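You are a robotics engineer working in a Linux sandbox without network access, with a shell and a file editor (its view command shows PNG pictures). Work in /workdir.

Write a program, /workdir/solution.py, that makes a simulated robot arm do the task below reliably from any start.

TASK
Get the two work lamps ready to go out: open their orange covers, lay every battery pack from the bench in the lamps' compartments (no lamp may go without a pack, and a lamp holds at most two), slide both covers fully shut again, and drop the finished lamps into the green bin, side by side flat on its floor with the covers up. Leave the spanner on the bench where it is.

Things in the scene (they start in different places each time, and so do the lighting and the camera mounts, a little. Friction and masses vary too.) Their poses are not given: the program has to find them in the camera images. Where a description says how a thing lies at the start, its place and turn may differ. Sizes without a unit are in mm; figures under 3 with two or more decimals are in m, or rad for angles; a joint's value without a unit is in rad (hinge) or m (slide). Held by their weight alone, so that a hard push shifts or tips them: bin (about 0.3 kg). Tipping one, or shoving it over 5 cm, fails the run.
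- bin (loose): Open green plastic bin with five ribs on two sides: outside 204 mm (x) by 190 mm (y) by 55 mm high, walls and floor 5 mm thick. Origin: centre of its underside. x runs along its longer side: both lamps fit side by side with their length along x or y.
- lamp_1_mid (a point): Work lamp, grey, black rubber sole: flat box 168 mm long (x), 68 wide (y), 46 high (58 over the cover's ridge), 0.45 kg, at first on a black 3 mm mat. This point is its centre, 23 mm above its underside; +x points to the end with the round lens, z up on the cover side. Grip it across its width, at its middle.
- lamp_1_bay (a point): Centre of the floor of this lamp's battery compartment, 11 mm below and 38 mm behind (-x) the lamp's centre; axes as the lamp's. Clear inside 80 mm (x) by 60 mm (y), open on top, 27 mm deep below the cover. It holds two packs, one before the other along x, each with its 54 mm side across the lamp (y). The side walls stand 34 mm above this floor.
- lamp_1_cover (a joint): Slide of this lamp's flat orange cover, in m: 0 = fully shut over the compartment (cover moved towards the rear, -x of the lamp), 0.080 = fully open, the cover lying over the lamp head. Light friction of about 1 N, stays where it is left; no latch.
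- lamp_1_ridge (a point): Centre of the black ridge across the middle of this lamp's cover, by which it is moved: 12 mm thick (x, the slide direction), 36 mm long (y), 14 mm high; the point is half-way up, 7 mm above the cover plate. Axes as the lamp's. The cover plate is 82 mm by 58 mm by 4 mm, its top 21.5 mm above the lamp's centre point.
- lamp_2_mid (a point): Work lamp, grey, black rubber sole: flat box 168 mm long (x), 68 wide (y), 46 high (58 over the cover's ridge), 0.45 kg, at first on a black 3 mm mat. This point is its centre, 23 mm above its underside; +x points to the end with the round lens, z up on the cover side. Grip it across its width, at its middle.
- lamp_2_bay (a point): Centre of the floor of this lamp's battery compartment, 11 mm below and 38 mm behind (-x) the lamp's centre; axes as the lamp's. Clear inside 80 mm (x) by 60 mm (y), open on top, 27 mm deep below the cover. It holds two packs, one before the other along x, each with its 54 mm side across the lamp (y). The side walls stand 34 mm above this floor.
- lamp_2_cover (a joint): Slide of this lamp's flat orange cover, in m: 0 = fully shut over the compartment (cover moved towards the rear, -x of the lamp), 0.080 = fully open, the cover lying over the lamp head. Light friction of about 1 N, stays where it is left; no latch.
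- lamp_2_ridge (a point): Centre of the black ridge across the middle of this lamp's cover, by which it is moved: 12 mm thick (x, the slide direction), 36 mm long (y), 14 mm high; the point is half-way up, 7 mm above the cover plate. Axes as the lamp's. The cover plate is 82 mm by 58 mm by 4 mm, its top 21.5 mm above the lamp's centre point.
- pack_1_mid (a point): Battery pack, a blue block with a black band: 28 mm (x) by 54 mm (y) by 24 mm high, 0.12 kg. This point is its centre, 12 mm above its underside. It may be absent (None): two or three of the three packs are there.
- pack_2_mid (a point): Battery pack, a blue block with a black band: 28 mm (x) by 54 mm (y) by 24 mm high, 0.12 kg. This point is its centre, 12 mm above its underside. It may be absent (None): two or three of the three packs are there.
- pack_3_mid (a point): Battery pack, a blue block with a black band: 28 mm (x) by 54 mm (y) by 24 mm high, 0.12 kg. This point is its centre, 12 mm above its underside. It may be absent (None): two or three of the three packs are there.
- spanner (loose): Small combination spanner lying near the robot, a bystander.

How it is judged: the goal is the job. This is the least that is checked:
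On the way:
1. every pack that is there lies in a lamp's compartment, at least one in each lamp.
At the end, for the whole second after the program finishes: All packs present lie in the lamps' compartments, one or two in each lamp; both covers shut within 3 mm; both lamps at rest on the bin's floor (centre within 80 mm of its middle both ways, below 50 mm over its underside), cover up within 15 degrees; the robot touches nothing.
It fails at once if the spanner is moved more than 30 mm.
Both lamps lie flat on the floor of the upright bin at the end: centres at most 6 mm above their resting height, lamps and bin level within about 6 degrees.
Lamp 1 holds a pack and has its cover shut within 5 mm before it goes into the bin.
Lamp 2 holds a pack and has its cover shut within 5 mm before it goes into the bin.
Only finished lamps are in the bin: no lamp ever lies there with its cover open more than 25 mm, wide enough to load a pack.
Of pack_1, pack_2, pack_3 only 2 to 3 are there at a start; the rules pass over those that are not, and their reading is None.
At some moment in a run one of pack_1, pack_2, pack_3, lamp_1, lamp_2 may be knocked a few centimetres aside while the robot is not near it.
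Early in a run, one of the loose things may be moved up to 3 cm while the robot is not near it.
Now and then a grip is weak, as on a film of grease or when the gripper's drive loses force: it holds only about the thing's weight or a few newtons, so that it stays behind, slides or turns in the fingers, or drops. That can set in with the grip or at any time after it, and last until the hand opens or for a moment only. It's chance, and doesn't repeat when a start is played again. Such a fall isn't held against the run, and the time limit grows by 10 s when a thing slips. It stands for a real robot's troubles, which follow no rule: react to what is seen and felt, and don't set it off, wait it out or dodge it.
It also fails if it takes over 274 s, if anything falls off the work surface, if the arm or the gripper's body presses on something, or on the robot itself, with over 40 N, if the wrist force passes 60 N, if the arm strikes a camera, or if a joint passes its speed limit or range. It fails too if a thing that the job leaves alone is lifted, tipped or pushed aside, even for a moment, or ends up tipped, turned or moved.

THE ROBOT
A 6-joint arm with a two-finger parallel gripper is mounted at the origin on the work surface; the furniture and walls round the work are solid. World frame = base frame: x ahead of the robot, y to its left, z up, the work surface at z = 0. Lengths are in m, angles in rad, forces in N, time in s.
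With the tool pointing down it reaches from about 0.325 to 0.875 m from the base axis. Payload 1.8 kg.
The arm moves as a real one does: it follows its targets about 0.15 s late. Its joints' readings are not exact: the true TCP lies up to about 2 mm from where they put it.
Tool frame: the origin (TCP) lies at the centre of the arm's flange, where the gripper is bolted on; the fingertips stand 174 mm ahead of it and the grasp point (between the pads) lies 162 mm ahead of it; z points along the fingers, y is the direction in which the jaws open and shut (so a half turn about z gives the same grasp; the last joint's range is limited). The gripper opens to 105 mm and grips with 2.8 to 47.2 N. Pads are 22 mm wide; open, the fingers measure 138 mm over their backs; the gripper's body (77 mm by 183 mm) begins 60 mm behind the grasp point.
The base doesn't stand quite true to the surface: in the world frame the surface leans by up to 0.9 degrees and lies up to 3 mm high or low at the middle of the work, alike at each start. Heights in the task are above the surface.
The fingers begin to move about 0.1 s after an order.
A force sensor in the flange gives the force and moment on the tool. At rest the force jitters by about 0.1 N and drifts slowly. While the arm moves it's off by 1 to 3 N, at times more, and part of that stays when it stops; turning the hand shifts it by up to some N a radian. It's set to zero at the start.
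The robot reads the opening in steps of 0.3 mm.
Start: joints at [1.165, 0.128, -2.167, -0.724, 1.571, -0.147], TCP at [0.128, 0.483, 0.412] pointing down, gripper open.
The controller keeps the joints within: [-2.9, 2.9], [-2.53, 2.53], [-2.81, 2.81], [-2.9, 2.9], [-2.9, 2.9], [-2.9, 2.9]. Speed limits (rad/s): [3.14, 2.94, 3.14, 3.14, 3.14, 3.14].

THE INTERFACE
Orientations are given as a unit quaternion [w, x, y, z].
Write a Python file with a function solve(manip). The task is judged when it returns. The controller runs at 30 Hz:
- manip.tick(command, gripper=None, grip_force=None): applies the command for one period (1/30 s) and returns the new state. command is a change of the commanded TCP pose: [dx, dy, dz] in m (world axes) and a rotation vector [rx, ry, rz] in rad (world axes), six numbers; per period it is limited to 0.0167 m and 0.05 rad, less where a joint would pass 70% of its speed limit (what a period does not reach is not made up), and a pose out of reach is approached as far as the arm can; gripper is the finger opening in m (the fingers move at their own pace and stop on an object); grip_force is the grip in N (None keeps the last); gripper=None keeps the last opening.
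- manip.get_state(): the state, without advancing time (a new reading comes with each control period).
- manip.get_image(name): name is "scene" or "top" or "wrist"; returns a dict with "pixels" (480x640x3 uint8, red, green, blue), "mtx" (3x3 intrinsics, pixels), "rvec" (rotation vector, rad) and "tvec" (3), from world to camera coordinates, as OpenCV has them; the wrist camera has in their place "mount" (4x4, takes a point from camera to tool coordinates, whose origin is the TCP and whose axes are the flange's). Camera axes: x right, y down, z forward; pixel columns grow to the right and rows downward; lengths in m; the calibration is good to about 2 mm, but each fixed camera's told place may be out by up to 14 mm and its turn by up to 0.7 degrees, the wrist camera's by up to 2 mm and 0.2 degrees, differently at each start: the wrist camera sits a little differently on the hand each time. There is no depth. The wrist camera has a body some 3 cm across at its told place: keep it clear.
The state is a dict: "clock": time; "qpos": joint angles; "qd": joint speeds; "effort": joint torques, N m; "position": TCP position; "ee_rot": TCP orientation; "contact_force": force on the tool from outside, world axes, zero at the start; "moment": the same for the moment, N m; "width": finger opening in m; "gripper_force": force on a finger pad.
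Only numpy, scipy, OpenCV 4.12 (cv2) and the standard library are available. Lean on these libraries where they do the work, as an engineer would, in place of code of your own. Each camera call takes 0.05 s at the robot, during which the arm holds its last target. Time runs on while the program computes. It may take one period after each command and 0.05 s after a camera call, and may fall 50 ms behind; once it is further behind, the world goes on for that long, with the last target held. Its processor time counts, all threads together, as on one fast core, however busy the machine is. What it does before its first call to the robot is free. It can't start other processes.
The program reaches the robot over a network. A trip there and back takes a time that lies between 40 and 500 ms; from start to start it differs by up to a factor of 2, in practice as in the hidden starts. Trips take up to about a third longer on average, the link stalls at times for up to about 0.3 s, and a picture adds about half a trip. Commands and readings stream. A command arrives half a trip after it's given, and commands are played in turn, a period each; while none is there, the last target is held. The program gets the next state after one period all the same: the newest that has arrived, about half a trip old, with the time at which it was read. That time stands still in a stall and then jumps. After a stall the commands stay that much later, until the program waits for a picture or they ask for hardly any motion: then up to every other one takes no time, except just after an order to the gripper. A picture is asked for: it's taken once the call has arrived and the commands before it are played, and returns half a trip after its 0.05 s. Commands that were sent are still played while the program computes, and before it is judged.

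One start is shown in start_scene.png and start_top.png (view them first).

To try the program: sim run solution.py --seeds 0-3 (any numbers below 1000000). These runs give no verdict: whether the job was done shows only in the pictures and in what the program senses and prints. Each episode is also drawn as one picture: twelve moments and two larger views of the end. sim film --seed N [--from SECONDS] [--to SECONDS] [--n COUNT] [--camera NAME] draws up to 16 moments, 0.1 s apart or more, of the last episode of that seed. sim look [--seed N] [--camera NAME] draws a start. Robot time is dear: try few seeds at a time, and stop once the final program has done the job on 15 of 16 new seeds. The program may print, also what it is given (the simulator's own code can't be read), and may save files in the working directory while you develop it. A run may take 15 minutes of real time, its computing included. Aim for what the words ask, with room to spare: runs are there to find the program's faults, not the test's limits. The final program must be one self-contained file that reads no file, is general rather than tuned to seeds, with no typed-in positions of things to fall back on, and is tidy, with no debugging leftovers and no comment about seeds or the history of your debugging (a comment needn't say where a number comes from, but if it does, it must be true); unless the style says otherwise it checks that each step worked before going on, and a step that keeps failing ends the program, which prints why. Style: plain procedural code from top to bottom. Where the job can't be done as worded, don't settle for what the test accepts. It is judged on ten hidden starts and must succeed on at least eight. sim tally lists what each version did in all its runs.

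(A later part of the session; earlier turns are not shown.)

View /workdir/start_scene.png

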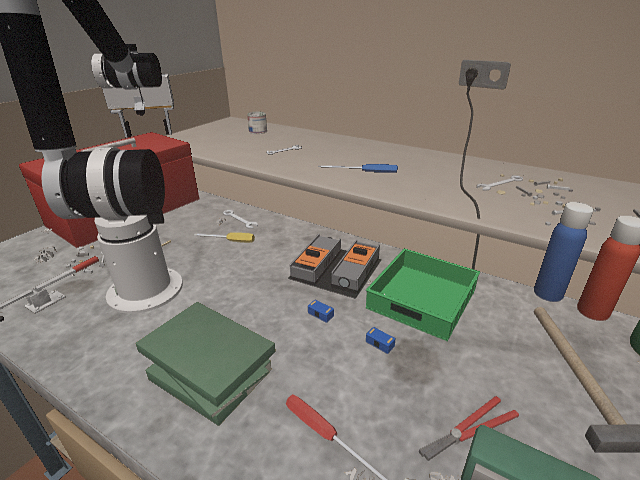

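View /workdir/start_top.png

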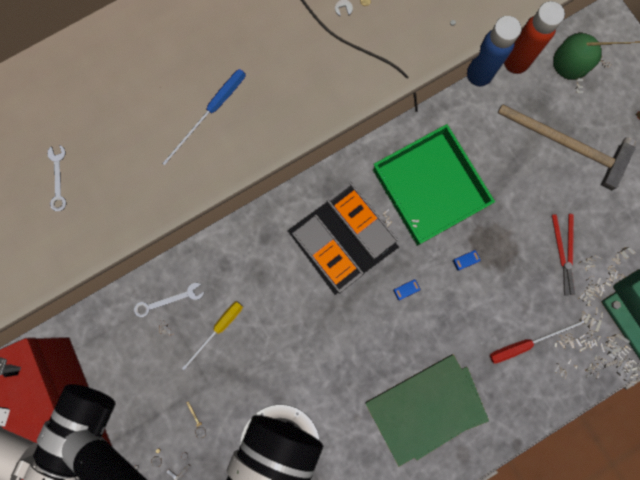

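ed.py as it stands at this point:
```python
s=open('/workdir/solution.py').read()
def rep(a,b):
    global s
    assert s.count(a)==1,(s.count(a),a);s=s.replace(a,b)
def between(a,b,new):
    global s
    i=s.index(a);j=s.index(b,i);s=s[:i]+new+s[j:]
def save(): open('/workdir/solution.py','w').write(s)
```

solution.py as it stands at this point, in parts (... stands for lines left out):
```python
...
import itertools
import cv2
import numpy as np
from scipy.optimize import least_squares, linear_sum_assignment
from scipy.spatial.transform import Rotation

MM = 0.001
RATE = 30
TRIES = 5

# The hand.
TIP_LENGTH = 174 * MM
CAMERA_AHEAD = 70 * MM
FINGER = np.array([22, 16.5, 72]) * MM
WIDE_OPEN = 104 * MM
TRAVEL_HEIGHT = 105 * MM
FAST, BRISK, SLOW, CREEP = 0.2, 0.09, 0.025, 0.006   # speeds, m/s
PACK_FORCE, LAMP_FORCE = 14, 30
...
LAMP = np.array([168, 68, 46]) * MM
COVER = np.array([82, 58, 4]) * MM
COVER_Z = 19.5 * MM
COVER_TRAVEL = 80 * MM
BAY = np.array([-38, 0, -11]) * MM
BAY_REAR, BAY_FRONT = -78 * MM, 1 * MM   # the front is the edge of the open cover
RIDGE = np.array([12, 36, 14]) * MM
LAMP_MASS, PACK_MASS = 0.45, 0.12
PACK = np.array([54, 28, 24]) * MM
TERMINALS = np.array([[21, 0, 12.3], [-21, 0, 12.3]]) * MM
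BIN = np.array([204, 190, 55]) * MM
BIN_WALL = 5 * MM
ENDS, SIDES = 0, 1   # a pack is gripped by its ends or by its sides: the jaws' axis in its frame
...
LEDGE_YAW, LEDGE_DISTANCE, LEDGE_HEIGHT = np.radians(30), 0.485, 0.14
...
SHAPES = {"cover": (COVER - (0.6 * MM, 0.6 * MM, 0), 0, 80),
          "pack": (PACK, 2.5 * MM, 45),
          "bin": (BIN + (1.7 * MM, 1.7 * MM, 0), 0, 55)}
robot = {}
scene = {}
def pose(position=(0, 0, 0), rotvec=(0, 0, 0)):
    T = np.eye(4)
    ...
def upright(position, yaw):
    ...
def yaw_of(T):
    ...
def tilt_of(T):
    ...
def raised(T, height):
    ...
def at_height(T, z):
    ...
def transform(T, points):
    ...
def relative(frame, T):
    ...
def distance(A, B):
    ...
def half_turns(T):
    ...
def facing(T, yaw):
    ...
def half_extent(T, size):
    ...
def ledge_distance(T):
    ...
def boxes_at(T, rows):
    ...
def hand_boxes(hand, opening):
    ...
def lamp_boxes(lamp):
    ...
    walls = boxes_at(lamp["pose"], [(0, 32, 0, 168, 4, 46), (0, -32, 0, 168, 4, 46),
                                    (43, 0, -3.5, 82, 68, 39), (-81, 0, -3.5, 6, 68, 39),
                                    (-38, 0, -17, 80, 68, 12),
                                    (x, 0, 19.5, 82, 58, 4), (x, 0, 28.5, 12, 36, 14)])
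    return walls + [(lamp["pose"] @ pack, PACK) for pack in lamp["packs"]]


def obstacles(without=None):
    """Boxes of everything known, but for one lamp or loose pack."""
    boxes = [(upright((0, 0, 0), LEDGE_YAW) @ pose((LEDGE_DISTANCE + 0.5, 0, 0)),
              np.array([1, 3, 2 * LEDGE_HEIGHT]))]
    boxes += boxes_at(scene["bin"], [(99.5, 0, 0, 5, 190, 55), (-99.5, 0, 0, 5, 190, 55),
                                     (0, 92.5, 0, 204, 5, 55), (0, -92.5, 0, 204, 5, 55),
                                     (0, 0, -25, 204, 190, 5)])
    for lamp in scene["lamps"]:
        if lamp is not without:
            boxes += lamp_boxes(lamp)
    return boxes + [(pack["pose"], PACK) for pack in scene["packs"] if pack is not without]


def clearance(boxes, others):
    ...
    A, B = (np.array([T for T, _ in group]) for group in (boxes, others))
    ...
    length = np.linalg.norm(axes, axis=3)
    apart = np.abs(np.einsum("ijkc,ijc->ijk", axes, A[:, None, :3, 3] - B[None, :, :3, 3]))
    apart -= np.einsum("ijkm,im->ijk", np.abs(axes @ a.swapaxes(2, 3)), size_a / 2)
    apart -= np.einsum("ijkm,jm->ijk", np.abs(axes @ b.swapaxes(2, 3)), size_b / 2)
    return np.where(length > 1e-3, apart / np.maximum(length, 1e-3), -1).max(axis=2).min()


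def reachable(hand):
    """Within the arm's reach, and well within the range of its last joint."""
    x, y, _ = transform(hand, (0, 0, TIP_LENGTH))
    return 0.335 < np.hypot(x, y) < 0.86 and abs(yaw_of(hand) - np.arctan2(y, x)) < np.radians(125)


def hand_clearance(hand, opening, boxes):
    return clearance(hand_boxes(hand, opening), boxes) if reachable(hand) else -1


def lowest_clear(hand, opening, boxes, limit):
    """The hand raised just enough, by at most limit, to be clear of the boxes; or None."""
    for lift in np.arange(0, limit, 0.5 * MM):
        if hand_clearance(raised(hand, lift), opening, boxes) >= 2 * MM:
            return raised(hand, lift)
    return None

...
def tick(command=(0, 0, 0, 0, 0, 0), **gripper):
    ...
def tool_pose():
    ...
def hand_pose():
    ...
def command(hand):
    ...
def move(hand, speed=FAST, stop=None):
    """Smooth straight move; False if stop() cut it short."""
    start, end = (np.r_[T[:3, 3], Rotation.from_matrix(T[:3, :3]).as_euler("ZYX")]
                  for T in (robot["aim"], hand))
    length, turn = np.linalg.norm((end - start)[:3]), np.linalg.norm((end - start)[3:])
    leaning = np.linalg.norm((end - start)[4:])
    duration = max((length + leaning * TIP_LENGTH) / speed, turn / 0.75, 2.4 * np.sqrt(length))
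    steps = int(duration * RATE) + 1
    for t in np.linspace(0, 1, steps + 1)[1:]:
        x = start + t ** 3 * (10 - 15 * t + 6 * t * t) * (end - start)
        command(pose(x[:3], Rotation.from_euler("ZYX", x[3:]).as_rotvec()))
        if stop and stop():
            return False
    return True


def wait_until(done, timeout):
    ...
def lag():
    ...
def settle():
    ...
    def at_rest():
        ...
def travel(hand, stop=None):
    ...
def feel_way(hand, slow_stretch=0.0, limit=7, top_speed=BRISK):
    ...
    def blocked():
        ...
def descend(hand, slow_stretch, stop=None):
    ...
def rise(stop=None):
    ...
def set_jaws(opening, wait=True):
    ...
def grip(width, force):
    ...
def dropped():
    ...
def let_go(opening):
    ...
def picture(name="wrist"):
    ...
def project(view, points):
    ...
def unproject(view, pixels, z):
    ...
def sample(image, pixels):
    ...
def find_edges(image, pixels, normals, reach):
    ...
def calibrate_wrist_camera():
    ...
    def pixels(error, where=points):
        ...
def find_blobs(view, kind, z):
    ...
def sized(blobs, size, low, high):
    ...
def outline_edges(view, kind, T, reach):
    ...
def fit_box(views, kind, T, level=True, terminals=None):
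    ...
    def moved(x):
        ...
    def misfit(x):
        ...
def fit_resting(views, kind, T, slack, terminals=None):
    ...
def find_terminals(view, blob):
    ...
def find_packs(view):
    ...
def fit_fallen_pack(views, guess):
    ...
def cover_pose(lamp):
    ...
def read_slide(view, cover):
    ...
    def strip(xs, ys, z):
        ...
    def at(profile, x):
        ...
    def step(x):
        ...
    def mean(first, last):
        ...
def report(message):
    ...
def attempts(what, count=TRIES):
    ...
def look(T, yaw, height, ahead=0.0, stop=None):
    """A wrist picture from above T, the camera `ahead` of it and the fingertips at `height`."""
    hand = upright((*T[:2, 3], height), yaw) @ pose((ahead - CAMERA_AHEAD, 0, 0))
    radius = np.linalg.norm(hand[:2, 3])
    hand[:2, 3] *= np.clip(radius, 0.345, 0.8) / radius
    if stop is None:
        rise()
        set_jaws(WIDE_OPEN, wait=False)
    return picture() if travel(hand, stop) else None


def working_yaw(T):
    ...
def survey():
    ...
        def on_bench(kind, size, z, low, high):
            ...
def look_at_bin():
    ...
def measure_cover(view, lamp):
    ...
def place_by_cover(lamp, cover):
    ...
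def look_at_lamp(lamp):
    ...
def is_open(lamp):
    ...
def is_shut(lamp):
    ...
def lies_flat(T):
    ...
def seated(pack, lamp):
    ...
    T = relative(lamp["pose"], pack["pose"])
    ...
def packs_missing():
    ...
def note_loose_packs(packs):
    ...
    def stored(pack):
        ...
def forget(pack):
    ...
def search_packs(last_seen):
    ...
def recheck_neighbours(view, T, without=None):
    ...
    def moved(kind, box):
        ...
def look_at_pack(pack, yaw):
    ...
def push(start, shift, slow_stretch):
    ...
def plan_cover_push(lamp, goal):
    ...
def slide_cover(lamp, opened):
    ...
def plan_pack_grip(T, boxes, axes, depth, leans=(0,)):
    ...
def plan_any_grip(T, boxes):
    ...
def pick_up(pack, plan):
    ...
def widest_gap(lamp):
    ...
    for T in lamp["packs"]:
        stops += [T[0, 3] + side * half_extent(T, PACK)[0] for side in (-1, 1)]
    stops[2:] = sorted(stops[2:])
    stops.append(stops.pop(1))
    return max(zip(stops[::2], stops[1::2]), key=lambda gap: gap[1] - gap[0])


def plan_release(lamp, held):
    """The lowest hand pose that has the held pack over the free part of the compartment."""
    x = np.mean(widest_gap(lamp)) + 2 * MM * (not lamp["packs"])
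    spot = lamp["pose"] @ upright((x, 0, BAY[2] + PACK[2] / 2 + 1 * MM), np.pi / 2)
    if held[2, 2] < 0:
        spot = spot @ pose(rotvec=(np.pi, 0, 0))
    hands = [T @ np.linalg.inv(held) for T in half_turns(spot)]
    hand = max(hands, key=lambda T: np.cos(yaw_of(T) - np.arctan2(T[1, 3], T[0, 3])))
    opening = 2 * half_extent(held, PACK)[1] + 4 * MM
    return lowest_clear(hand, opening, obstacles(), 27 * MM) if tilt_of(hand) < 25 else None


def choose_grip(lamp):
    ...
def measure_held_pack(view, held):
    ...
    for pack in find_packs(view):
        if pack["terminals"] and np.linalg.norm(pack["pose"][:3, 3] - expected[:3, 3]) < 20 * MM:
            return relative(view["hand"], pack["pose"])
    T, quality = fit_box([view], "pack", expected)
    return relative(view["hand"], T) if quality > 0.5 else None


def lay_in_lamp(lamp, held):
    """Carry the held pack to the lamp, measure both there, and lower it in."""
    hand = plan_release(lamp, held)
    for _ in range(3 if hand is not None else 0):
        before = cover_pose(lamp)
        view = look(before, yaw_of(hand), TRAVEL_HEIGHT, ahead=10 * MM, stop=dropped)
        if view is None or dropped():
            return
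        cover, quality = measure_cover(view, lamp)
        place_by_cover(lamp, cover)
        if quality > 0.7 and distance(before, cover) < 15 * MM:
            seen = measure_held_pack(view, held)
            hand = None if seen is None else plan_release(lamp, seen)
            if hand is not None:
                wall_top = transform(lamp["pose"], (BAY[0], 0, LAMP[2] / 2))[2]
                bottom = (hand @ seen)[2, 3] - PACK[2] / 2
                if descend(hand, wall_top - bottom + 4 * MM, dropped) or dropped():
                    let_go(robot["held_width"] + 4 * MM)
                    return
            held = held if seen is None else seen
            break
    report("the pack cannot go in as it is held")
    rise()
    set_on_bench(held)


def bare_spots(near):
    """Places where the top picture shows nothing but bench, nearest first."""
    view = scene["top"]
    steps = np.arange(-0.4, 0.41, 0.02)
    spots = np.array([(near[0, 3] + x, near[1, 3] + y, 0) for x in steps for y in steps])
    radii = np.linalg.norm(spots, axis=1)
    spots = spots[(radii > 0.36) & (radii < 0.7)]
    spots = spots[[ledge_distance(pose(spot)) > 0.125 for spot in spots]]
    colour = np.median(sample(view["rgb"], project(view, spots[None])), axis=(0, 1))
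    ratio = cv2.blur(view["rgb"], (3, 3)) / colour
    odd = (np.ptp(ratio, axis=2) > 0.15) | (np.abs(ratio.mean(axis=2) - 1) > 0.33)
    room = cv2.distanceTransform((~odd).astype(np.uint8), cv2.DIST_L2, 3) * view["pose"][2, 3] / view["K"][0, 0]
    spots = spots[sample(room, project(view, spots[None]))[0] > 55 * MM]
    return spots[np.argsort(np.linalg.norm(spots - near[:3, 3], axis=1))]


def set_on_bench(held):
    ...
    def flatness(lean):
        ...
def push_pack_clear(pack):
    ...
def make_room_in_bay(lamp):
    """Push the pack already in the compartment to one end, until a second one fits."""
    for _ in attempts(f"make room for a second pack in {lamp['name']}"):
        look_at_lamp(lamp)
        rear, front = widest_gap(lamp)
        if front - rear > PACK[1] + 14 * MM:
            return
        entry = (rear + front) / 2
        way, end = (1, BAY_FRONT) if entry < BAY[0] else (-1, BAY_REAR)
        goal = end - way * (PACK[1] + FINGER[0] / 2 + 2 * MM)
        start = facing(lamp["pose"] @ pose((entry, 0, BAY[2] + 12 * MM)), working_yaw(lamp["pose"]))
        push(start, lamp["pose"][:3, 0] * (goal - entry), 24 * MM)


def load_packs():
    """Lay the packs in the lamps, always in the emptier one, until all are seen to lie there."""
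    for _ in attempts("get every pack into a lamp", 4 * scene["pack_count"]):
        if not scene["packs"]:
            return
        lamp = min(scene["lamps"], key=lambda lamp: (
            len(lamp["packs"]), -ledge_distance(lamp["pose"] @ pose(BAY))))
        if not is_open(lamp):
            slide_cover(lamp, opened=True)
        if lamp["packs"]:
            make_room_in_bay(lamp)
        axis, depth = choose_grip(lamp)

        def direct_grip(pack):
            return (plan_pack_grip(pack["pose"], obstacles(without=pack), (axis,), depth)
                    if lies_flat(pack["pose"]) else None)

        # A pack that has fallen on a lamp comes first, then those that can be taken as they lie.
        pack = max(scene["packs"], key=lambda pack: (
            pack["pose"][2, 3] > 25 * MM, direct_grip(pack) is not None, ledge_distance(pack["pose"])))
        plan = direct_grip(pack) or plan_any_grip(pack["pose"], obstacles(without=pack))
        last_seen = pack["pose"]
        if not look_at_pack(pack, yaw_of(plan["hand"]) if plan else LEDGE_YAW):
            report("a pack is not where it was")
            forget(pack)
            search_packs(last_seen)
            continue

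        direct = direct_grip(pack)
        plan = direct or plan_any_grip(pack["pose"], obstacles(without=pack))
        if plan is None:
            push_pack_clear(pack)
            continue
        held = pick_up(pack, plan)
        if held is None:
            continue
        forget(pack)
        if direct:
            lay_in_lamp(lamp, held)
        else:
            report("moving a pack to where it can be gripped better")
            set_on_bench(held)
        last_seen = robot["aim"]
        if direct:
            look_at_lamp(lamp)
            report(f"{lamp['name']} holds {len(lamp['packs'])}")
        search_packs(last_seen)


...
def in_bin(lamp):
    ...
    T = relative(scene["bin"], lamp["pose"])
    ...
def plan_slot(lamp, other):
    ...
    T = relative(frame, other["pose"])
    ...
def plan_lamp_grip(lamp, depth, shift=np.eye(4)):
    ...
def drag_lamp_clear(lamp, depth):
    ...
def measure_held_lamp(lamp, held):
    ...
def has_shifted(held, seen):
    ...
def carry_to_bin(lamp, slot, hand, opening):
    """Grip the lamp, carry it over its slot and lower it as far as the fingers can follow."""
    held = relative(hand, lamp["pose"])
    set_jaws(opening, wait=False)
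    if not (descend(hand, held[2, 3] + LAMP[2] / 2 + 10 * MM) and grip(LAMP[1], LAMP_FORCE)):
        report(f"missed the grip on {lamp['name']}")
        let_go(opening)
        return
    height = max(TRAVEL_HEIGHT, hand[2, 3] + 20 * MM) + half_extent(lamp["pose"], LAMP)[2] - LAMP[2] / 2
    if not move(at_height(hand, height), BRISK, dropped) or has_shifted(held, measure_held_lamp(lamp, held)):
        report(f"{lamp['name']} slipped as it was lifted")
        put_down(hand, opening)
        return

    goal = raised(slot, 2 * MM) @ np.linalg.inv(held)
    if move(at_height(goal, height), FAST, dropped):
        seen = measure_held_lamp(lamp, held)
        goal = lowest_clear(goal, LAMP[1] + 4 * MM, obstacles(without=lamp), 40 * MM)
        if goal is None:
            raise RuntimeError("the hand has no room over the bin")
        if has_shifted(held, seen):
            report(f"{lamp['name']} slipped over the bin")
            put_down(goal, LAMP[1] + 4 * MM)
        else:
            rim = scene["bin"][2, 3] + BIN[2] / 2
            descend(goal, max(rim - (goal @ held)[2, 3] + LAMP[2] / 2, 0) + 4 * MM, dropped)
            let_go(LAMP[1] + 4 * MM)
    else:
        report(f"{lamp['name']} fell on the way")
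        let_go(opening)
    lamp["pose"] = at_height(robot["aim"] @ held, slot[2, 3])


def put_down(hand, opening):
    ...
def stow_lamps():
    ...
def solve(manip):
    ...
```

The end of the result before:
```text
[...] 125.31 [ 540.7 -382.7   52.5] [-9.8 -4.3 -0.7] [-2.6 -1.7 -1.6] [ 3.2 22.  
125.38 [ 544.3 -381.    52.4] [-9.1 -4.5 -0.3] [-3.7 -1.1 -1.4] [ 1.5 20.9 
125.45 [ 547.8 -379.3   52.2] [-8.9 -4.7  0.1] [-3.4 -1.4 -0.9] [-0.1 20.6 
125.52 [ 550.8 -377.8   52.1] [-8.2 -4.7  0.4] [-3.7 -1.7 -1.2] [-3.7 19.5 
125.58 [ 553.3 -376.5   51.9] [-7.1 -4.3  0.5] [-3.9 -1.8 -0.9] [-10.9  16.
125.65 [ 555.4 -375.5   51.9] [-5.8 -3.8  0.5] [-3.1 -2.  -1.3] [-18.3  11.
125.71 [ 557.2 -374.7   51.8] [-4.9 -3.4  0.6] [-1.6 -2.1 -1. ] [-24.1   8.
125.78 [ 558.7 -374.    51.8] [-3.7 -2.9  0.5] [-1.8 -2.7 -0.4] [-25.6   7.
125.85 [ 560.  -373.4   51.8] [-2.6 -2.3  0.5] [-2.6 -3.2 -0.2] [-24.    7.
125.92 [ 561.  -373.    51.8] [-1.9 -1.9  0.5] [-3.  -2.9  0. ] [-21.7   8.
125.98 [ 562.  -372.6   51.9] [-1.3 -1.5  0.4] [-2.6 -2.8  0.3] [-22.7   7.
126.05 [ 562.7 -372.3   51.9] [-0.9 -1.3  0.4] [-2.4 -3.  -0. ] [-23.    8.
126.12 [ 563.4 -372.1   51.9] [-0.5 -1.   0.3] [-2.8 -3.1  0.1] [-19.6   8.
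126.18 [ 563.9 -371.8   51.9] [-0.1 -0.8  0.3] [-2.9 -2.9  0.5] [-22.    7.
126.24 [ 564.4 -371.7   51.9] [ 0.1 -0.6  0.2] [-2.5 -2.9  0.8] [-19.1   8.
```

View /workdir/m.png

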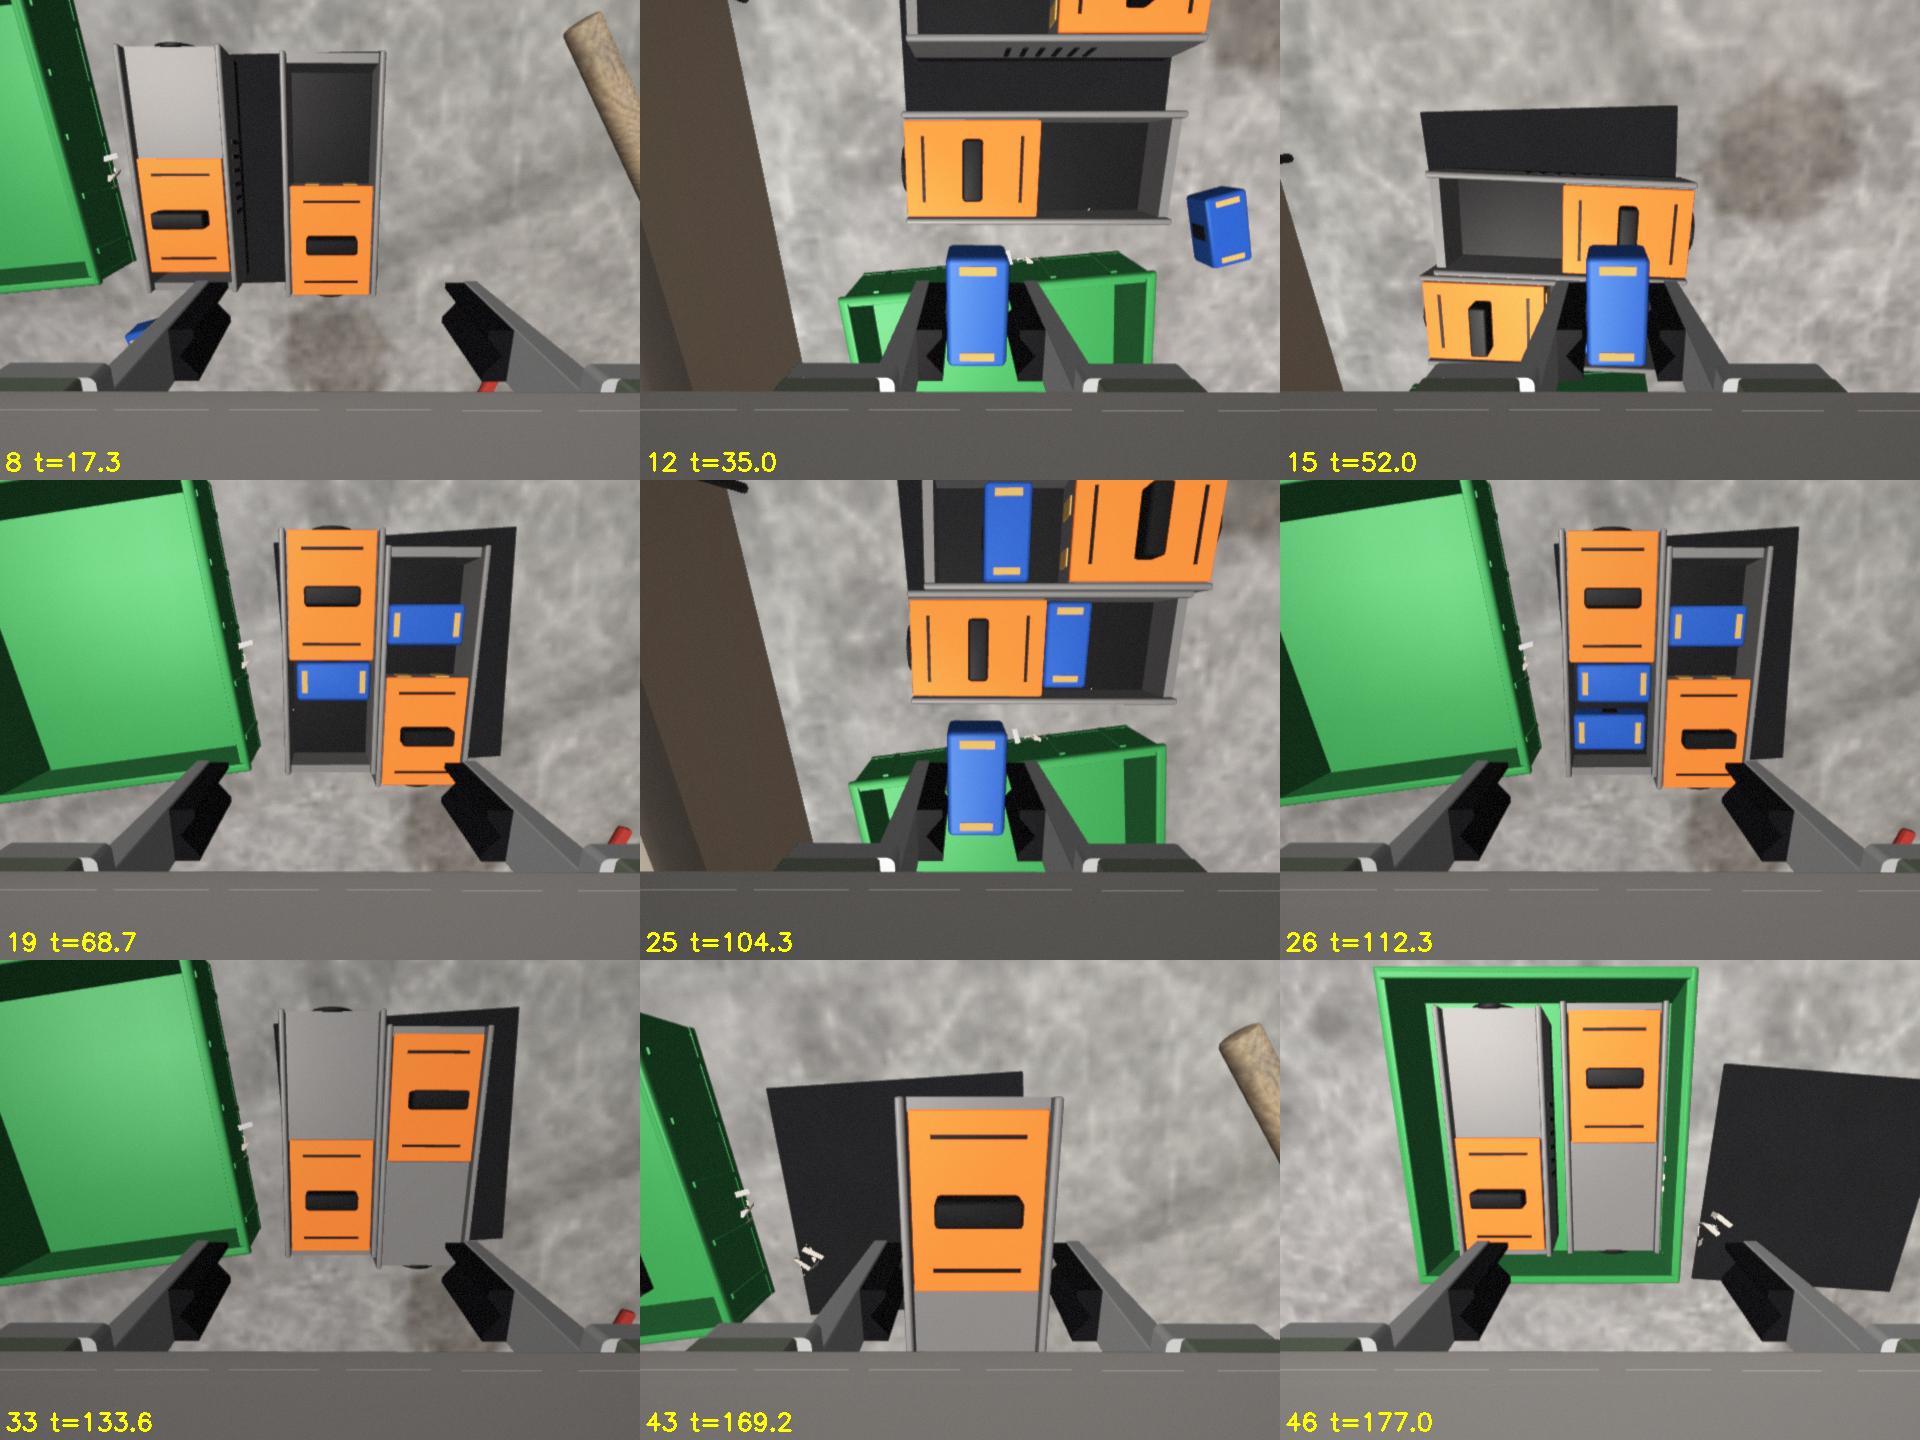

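```bash
cd /workdir; cat > kin.py <<'E'
import pickle,numpy as np
from scipy.optimize import least_squares
_,log=pickle.load(open('d/run_220241976.pkl','rb'))
S=[l[0] for l in log[::10]];q=np.array([s['qpos'] for s in S]);P=np.array([s['position'] for s in S])
print(q.min(0).round(2),q.max(0).round(2))
r=P[:,0]*np.cos(q[:,0])+P[:,1]*np.sin(q[:,0]);t=-P[:,0]*np.sin(q[:,0])+P[:,1]*np.cos(q[:,0])
a=q[:,1];b=a-q[:,2];c=b+q[:,3]
A=np.vstack([np.c_[np.sin(a),np.sin(b),np.sin(c),np.cos(c)*np.sin(q[:,4]),0*a],np.c_[np.cos(a),np.cos(b),np.cos(c),-np.sin(c)*np.sin(q[:,4]),0*a+1]])
x,res,*_=np.linalg.lstsq(A,np.r_[r,P[:,2]],rcond=None);print(x,np.sqrt(res/len(A)),np.polyfit(np.cos(q[:,4]),t,1))
E
python3 kin.py; sim film --seed 2 --from 73 --to 100 --n 8 --camera scene
```

```text
[-0.99 -0.37 -2.81 -2.5   1.57 -1.25] [ 1.17  1.19 -1.54 -0.64  1.69  1.11]
[0.39367 0.32117 0.20375 0.04218 0.27699] [1.74661107e-16] [-0.04218  0.0731 ]
picture: /workdir/pics/part_0_2.png
```

```bash
cd /workdir; python3 - <<'E'
import sys;sys.path.insert(0,'/workdir')
from ed import *
rep('''# The hand.
''','''# The arm: shoulder height, sideways offset of the wrist, its length, and its axis to the flange.
SHOULDER_HEIGHT, WRIST_OFFSET, WRIST_LENGTH, WRIST_TO_FLANGE = 0.277, 0.073, 0.204, 0.042
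NEAREST_RADIUS = 0.372   # nearer to the base, the elbow comes close to its limit

# The hand.
''')
between('def reachable','def hand_clearance','''def reachable(hand):
    """Whether the elbow and the last joint stay well within their ranges at this pose."""
    x, y, z = transform(hand, (0, 0, TIP_LENGTH + WRIST_TO_FLANGE))
    radius = np.sqrt(max(x * x + y * y - WRIST_OFFSET ** 2, 0))
    heading = np.arctan2(y, x) - np.arctan2(WRIST_OFFSET, radius)
    lean = np.arctan2(hand[:2, 2] @ (np.cos(heading), np.sin(heading)), hand[2, 2])
    out, up = radius - WRIST_LENGTH * np.cos(lean), z + WRIST_LENGTH * np.sin(lean)   # forearm's end
    return (out > 0.146 and up > 0.1 and np.hypot(out, up - SHOULDER_HEIGHT) < 0.68
            and abs(yaw_of(hand) - heading) < np.radians(130))


''')
rep('''    """Smooth straight move; False if stop() cut it short."""''','''    """Smooth straight move, bent outwards near the base; False if stop() cut it short."""''')
rep('''    for t in np.linspace(0, 1, steps + 1)[1:]:
        x = start + t ** 3 * (10 - 15 * t + 6 * t * t) * (end - start)
''','''    radii = np.minimum([np.hypot(*start[:2]), np.hypot(*end[:2])], NEAREST_RADIUS)
    for t in np.linspace(0, 1, steps + 1)[1:]:
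        share = t ** 3 * (10 - 15 * t + 6 * t * t)
        x = start + share * (end - start)
        x[:2] *= max(1, np.interp(share, (0, 1), radii) / np.hypot(*x[:2]))
''')
rep('np.clip(radius, 0.345, 0.8)','np.clip(radius, NEAREST_RADIUS, 0.8)')
rep('(radii > 0.36)','(radii > NEAREST_RADIUS + 0.01)')
between('def lay_in_lamp','def bare_spots','''def lay_in_lamp(lamp, held):
    """Carry the held pack to the lamp, measure both there, and lower it in."""
    hand = plan_release(lamp, held)
    for _ in range(4):
        if hand is None:
            break
        before = cover_pose(lamp)
        view = look(before, yaw_of(hand), TRAVEL_HEIGHT, ahead=10 * MM, stop=dropped)
        if view is None or dropped():
            report("the pack fell on the way")
            return
        cover, quality = measure_cover(view, lamp)
        place_by_cover(lamp, cover)
        if quality < 0.7 or distance(before, cover) > 15 * MM:
            continue
        seen = measure_held_pack(view, held)
        if seen is None:
            break
        held, hand = seen, plan_release(lamp, seen)
        if hand is not None:
            wall_top = transform(lamp["pose"], (BAY[0], 0, LAMP[2] / 2))[2]
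            bottom = (hand @ held)[2, 3] - PACK[2] / 2
            if descend(hand, wall_top - bottom + 4 * MM, dropped) or dropped():
                let_go(robot["held_width"] + 4 * MM)
                return
            report("the pack met something on its way in")
    report("the pack cannot go in as it is held")
    rise()
    set_on_bench(held)


''')
rep('''        if lamp["packs"]:
            make_room_in_bay(lamp)''','''        if not has_room(lamp):
            make_room_in_bay(lamp)''')
rep('''        rear, front = widest_gap(lamp)
        if front - rear > PACK[1] + 14 * MM:
            return
        entry = (rear + front) / 2
''','''        if has_room(lamp):
            return
        entry = np.mean(widest_gap(lamp))
''')
rep('''def plan_release(''','''def has_room(lamp):
    return np.ptp(widest_gap(lamp)) > PACK[1] + 14 * MM


def plan_release(''')
rep('''    if not move(at_height(hand, height), BRISK, dropped) or has''','''    backing = max(20 * MM - clearance([(lamp["pose"], LAMP)], [ledge_box()]), 0)   # from under its lip
    lifted = pose(upright((0, 0, 0), LEDGE_YAW)[:3, 0] * -backing) @ at_height(hand, height)
    if not move(lifted, BRISK, dropped) or has''')
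rep('''    boxes = [(upright((0, 0, 0), LEDGE_YAW) @ pose((LEDGE_DISTANCE + 0.5, 0, 0)),
              np.array([1, 3, 2 * LEDGE_HEIGHT]))]
''','''    boxes = [ledge_box()]
''')
rep('''def obstacles(''','''def ledge_box():
    centre = upright((0, 0, 0), LEDGE_YAW) @ pose((LEDGE_DISTANCE + 0.5, 0, 0))
    return centre, np.array([1, 3, 2 * LEDGE_HEIGHT])


def obstacles(''')
save()
E
cat >> dev.py <<'E'
_s2=solve
def solve(m):
    _s2(m);L=robot['manip'].log;q=np.array([l[0]['qpos'] for l in L]);print('q',np.round(q.min(0),2).tolist(),np.round(q.max(0),2).tolist())
E
time sim run dev.py --seeds 0,1,10,20 > o1.txt; grep -v -E "feel dev|look_at_bin" o1.txt | cut -c1-170
```

```text
seed 0: ran (89.15 s, 0.68 s of it while the program computed)
  peaks (forces smoothed over 0.04 s; joint_speed as a share of its limit): {'wrist_N': 6.99, 'joint_speed': 0.48}
  printed:
       0.2 s  found the bin, two lamps and 3 packs
       7.8 s      [1] calibrate_wrist_camera True [ 0.3 -0.8  0.8]
      12.3 s      [4] look_at_lamp lamp 1 [ 511.1 -263.4   25. ] y20.8 t0.0 s=9.5 []
      15.1 s      [6] look_at_lamp lamp 2 [ 545.1 -362.8   24.2] y-155.2 t0.0 s=14.2 []
      15.4 s      [7] look_at_lamp lamp 2 [ 545.  -362.7   24.2] y-155.2 t0.0 s=14.2 []
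      22.1 s      [8] look_at_lamp lamp 2 [ 543.4 -363.9   24.6] y-155.1 t0.0 s=79.2 []
      22.1 s  lamp 2 is open
      23.9 s      [9] look_at_lamp lamp 1 [ 511.5 -263.5   25.4] y20.7 t0.0 s=9.2 []
      31.6 s      [10] look_at_lamp lamp 1 [ 511.4 -263.6   24.3] y20.8 t0.0 s=80.0 []
      31.6 s  lamp 1 is open
      34.3 s      [11] look_at_pack True [ 313.2 -322.2   10.9] y-59.4 t0.0 q0.98 True
      39.0 s      [11] grip True w27.8 f14.0
      41.8 s      [12] measure_held_pack [-0.3  0.1  0.8] y0.0 t0.2 exp [0. 0. 2.] y-0.0 t0.0
      50.3 s      [13] look_at_lamp lamp 1 [ 511.3 -263.5   24.1] y20.8 t0.0 s=80.0 ['[-36.4   1.3  -0.3] y90.2 t0.0']
      50.3 s  lamp 1 holds 1
      53.5 s      [15] look_at_pack True [ 344.7 -385.5   10.8] y115.1 t0.0 q1.00 True
      59.6 s      [15] grip True w27.8 f14.0
      62.0 s      [16] measure_held_pack [0.3 0.1 0.8] y0.0 t0.2 exp [0. 0. 2.] y-180.0 t0.0
      70.4 s      [17] look_at_lamp lamp 2 [ 543.2 -364.    24.9] y-155.1 t0.0 s=79.0 ['[-36.3  -1.2  -1.5] y-90.0 t0.0']
      70.4 s  lamp 2 holds 1
      72.0 s      [18] look_at_lamp lamp 1 [ 511.6 -263.3   24. ] y20.8 t0.0 s=80.0 ['[-36.4   1.2  -0.1] y90.1 t0.0']
      79.7 s      [19] look_at_lamp lamp 1 [ 511.2 -263.2   23.3] y20.8 t0.0 s=79.8 ['[-15.3  -0.7  -0.5] y90.3 t0.0']
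      82.1 s      [20] look_at_pack True [426.9  94.3   9.7] y126.7 t0.0 q1.00 True
      86.7 s      [20] grip True w54.0 f14.0
      87.7 s  moving a pack to where it can be gripped better
      87.7 s  stopping: found no bare place on the bench to put a pack down
    /workdir/d/run_220390939.pkl
    q [-1.09, -0.25, -2.65, -2.25, 1.57, -1.53] [1.17, 1.07, -1.7, -0.7, 1.7, 0.73]
seed 1: ran (82.99 s, 0.87 s of it while the program computed)
  peaks (forces smoothed over 0.04 s; joint_speed as a share of its limit): {'wrist_N': 17.21, 'joint_speed': 0.51}
  printed:
       0.2 s  found the bin, two lamps and 2 packs
       6.1 s      [1] calibrate_wrist_camera True [0.  1.2 0.5]
      11.1 s      [4] look_at_lamp lamp 1 [464.7 -91.5  24.5] y33.6 t0.0 s=2.8 []
      13.8 s      [6] look_at_lamp lamp 2 [ 518.2 -181.5   24.1] y-144.9 t0.0 s=16.0 []
      14.2 s      [7] look_at_lamp lamp 2 [ 518.2 -181.5   24.1] y-144.9 t0.0 s=16.0 []
      20.8 s      [8] look_at_lamp lamp 2 [ 516.1 -182.8   24.9] y-145.0 t0.0 s=79.0 []
      20.8 s  lamp 2 is open
      22.3 s      [9] look_at_lamp lamp 1 [464.9 -91.2  25.2] y33.6 t0.0 s=2.8 []
      29.3 s      [10] look_at_lamp lamp 1 [465.  -90.9  24.5] y33.6 t0.0 s=80.0 []
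      29.3 s  lamp 1 is open
      32.6 s      [11] look_at_pack True [ 360.7 -325.1   10.8] y-78.5 t0.0 q1.00 True
      36.5 s      [11] grip True w27.8 f14.0
      40.5 s  the pack cannot go in as it is held
      43.0 s      [15] feel_way BLOCKED [387.5   2.3  54.6] y-56.4 t0.4 goal [386.9   2.3  11.4] y-56.4 t0.0
      48.1 s      [17] look_at_lamp lamp 1 [423.7 -28.4  23.6] y38.7 t0.0 s=79.8 []
      48.1 s  lamp 1 holds 0
      51.0 s      [19] look_at_pack True [353.5  53.8   9.8] y122.8 t0.0 q0.90 False
      54.9 s      [19] grip True w54.0 f14.0
      55.9 s  moving a pack to where it can be gripped better
      65.0 s      [21] look_at_pack True [ 353.3 -186.    10.2] y122.8 t0.0 q0.95 False
      68.8 s      [21] grip True w27.8 f14.0
      71.6 s      [22] measure_held_pack [-0.1 -0.   3.3] y-179.9 t0.0 exp [0. 0. 2.] y180.0 t0.0
      79.7 s      [23] look_at_lamp lamp 1 [423.1 -28.6  22.7] y38.7 t0.0 s=80.0 ['[-37.   -0.8  -2.8] y89.8 t0.0']
      79.7 s  lamp 1 holds 1
      81.5 s      [24] look_at_pack True [491.2  64.2   9.3] y-45.3 t0.0 q1.00 True
      81.5 s  stopping: a pack lies where the fingers can neither grip nor push it
    /workdir/d/run_220390714.pkl
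    q [-0.92, -0.22, -2.72, -1.95, 1.38, -1.45] [1.17, 0.9, -1.83, -0.66, 1.57, 0.83]
seed 10: ran (153.86 s, 0.66 s of it while the program computed)
  peaks (forces smoothed over 0.04 s; joint_speed as a share of its limit): {'wrist_N': 7.59, 'joint_speed': 0.49}
  printed:
       0.2 s  found the bin, two lamps and 2 packs
       6.2 s      [1] calibrate_wrist_camera True [ 0.4  1.1 -0.7]
      11.0 s      [4] look_at_lamp lamp 1 [ 411.8 -121.3   25.3] y26.7 t0.0 s=16.5 []
      13.8 s      [6] look_at_lamp lamp 2 [ 463.9 -212.8   24.8] y-151.3 t0.0 s=20.8 []
      14.2 s      [7] look_at_lamp lamp 2 [ 463.9 -212.7   24.8] y-151.3 t0.0 s=20.8 []
      20.6 s      [8] look_at_lamp lamp 2 [ 461.4 -213.8   25.2] y-151.4 t0.0 s=79.0 []
      20.6 s  lamp 2 is open
      22.3 s      [9] look_at_lamp lamp 1 [ 411.9 -121.2   25.7] y26.7 t0.0 s=16.5 []
      28.9 s      [10] look_at_lamp lamp 1 [ 411.9 -121.    24.4] y26.7 t0.0 s=80.0 []
      28.9 s  lamp 1 is open
      31.1 s      [11] look_at_pack True [ 398.7 -364.5   10.6] y-37.4 t0.0 q1.00 True
      35.4 s      [11] grip True w27.8 f14.0
      36.0 s  the pack did not come up
      38.3 s      [12] look_at_pack True [ 397.9 -363.4   10.1] y-37.3 t0.0 q1.00 True
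      42.2 s      [12] grip True w27.8 f12.7
      42.8 s  the pack did not come up
      45.2 s      [13] look_at_pack True [ 396.1 -361.7   10.4] y-37.3 t0.0 q1.00 True
      49.2 s      [13] grip True w27.8 f14.0
      52.5 s      [14] measure_held_pack [0.4 0.1 2. ] y0.1 t0.0 exp [ 0. -0.  2.] y-0.0 t0.0
      60.2 s      [15] look_at_lamp lamp 1 [ 411.6 -120.9   24.6] y26.7 t0.0 s=80.0 ['[-35.8   0.4  -0.6] y90.2 t0.0']
      60.2 s  lamp 1 holds 1
      62.1 s      [16] look_at_pack True [468.8  75.6   9.2] y124.8 t0.0 q1.00 True
      66.2 s      [16] grip True w54.0 f14.0
      67.2 s  moving a pack to where it can be gripped better
      74.4 s      [17] look_at_pack True [388.7  35.8  10.6] y-55.1 t0.0 q1.00 True
      78.2 s      [17] grip True w27.8 f14.0
      80.9 s      [18] measure_held_pack [-0.1  0.   1.5] y0.1 t0.0 exp [0. 0. 2.] y-0.0 t0.0
      88.7 s      [19] look_at_lamp lamp 2 [ 461.5 -213.8   25.5] y-151.4 t0.0 s=79.0 ['[-35.5   0.1  -1.9] y-90.2 t0.0']
      88.7 s  lamp 2 holds 1
      90.4 s      [20] look_at_lamp lamp 1 [ 412.2 -121.    24.9] y26.7 t0.0 s=80.0 ['[-35.8   0.3  -0.9] y90.2 t0.0']
      97.4 s      [21] look_at_lamp lamp 1 [ 408.8 -122.6   24.4] y26.5 t0.0 s=0.5 ['[-35.8   0.3  -0.9] y90.2 t0.0']
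      97.4 s  lamp 1 is shut
      99.1 s      [22] look_at_lamp lamp 2 [ 461.8 -213.9   25. ] y-151.4 t0.0 s=79.2 ['[-35.6   0.2  -1.4] y-90.0 t0.0']
     105.8 s      [23] look_at_lamp lamp 2 [ 462.1 -213.4   24.1] y-151.4 t0.0 s=0.2 ['[-35.6   0.2  -1.4] y-90.0 t0.0']
     105.8 s  lamp 2 is shut
     110.0 s      [25] look_at_lamp lamp 1 [ 409.1 -122.4   24.8] y26.6 t0.0 s=0.5 ['[-35.8   0.3  -0.9] y90.2 t0.0']
     110.0 s  lamp 1 is shut
     111.6 s      [26] look_at_lamp lamp 2 [ 461.8 -213.8   23.9] y-151.4 t0.0 s=0.0 ['[-35.6   0.2  -1.4] y-90.0 t0.0']
     111.6 s  lamp 2 is shut
     115.7 s      [26] grip True w68.0 f30.0
     117.3 s      [27] measure_held_lamp [-7.1  0.1 -1.6] y-179.9 t0.3 exp [-7.5  0.  -1. ] y-180.0 t0.0
     119.1 s      [28] measure_held_lamp [-7.1  0.1 -1.7] y-179.9 t0.3 exp [-7.5  0.  -1. ] y-180.0 t0.0
     126.6 s      [30] look_at_lamp lamp 2 [ 586.8 -375.    25.4] y-144.0 t0.0 s=2.0 ['[-35.6   0.2  -1.4] y-90.0 t0.0']
     132.1 s      [31] look_at_lamp lamp 2 [ 588.5 -372.5   25.4] y-143.4 t0.0 s=2.0 ['[-35.6   0.2  -1.4] y-90.0 t0.0']
     137.4 s      [32] look_at_lamp lamp 2 [ 590.3 -369.9   25.4] y-142.8 t0.0 s=2.0 ['[-35.6   0.2  -1.4] y-90.0 t0.0']
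     142.9 s      [33] look_at_lamp lamp 2 [ 592.1 -367.5   25.4] y-142.3 t0.0 s=2.0 ['[-35.6   0.2  -1.4] y-90.0 t0.0']
     148.3 s      [34] look_at_lamp lamp 2 [ 593.8 -365.1   25.4] y-141.7 t0.0 s=2.0 ['[-35.6   0.2  -1.4] y-90.0 t0.0']
     152.3 s  stopping: could not slide the cover of lamp 2 shut in 5 tries
    /workdir/d/run_220443559.pkl
    q [-0.91, -0.22, -2.78, -2.4, 1.55, -1.44] [1.17, 1.13, -1.61, -0.65, 1.7, 0.99]
seed 20: ran (55.48 s, 0.33 s of it while the program computed)
  peaks (forces smoothed over 0.04 s; joint_speed as a share of its limit): {'wrist_N': 7.77, 'joint_speed': 0.54}
  printed:
       0.2 s  found the bin, two lamps and 2 packs
       4.2 s      [1] calibrate_wrist_camera True [-0.8 -0.2  0.9]
       8.8 s      [4] look_at_lamp lamp 1 [ 525.3 -288.6   24.6] y34.0 t0.0 s=13.5 []
      11.4 s      [6] look_at_lamp lamp 2 [ 595.2 -368.2   23.3] y-144.5 t0.0 s=5.8 []
      11.8 s      [7] look_at_lamp lamp 2 [ 594.9 -368.    23.3] y-144.4 t0.0 s=5.8 []
      18.4 s      [8] look_at_lamp lamp 2 [ 593.5 -369.5   24. ] y-144.3 t0.0 s=79.5 []
      18.4 s  lamp 2 is open
      20.1 s      [9] look_at_lamp lamp 1 [ 525.5 -288.5   25. ] y34.0 t0.0 s=13.5 []
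      26.5 s      [10] look_at_lamp lamp 1 [ 525.1 -288.6   24.4] y33.9 t0.0 s=79.8 []
      26.5 s  lamp 1 is open
      29.6 s      [11] look_at_pack True [ 453.6 -421.9   10. ] y-68.5 t0.0 q1.00 True
      33.6 s      [11] grip True w27.8 f14.0
      36.4 s      [12] measure_held_pack [0.9 0.1 2.3] y0.0 t0.0 exp [0. 0. 2.] y0.0 t0.0
      44.2 s      [13] look_at_lamp lamp 1 [ 524.9 -289.    24.3] y33.9 t0.0 s=80.0 ['[-36.3  -0.   -0. ] y89.9 t0.0']
      44.2 s  lamp 1 holds 1
      49.0 s      [14] look_at_pack True [465.3  -2.5  10.1] y-53.2 t0.0 q1.00 True
      53.1 s      [14] grip True w54.0 f14.0
      54.1 s  moving a pack to where it can be gripped better
      54.1 s  stopping: found no bare place on the bench to put a pack down
    /workdir/d/run_220366888.pkl
    q [-0.87, -0.22, -2.54, -2.04, 1.57, -1.36] [1.17, 0.98, -1.53, -0.71, 1.73, 2.42]
seed 0 drawn, picture: /workdir/pics/film_9_0.png
seed 1 drawn, picture: /workdir/pics/film_9_1.png
seed 10 drawn, picture: /workdir/pics/film_9_10.png
seed 20 drawn, picture: /workdir/pics/film_9_20.png
4 run

real	2m0.878s
user	0m0.026s
sys	0m0.011s
```

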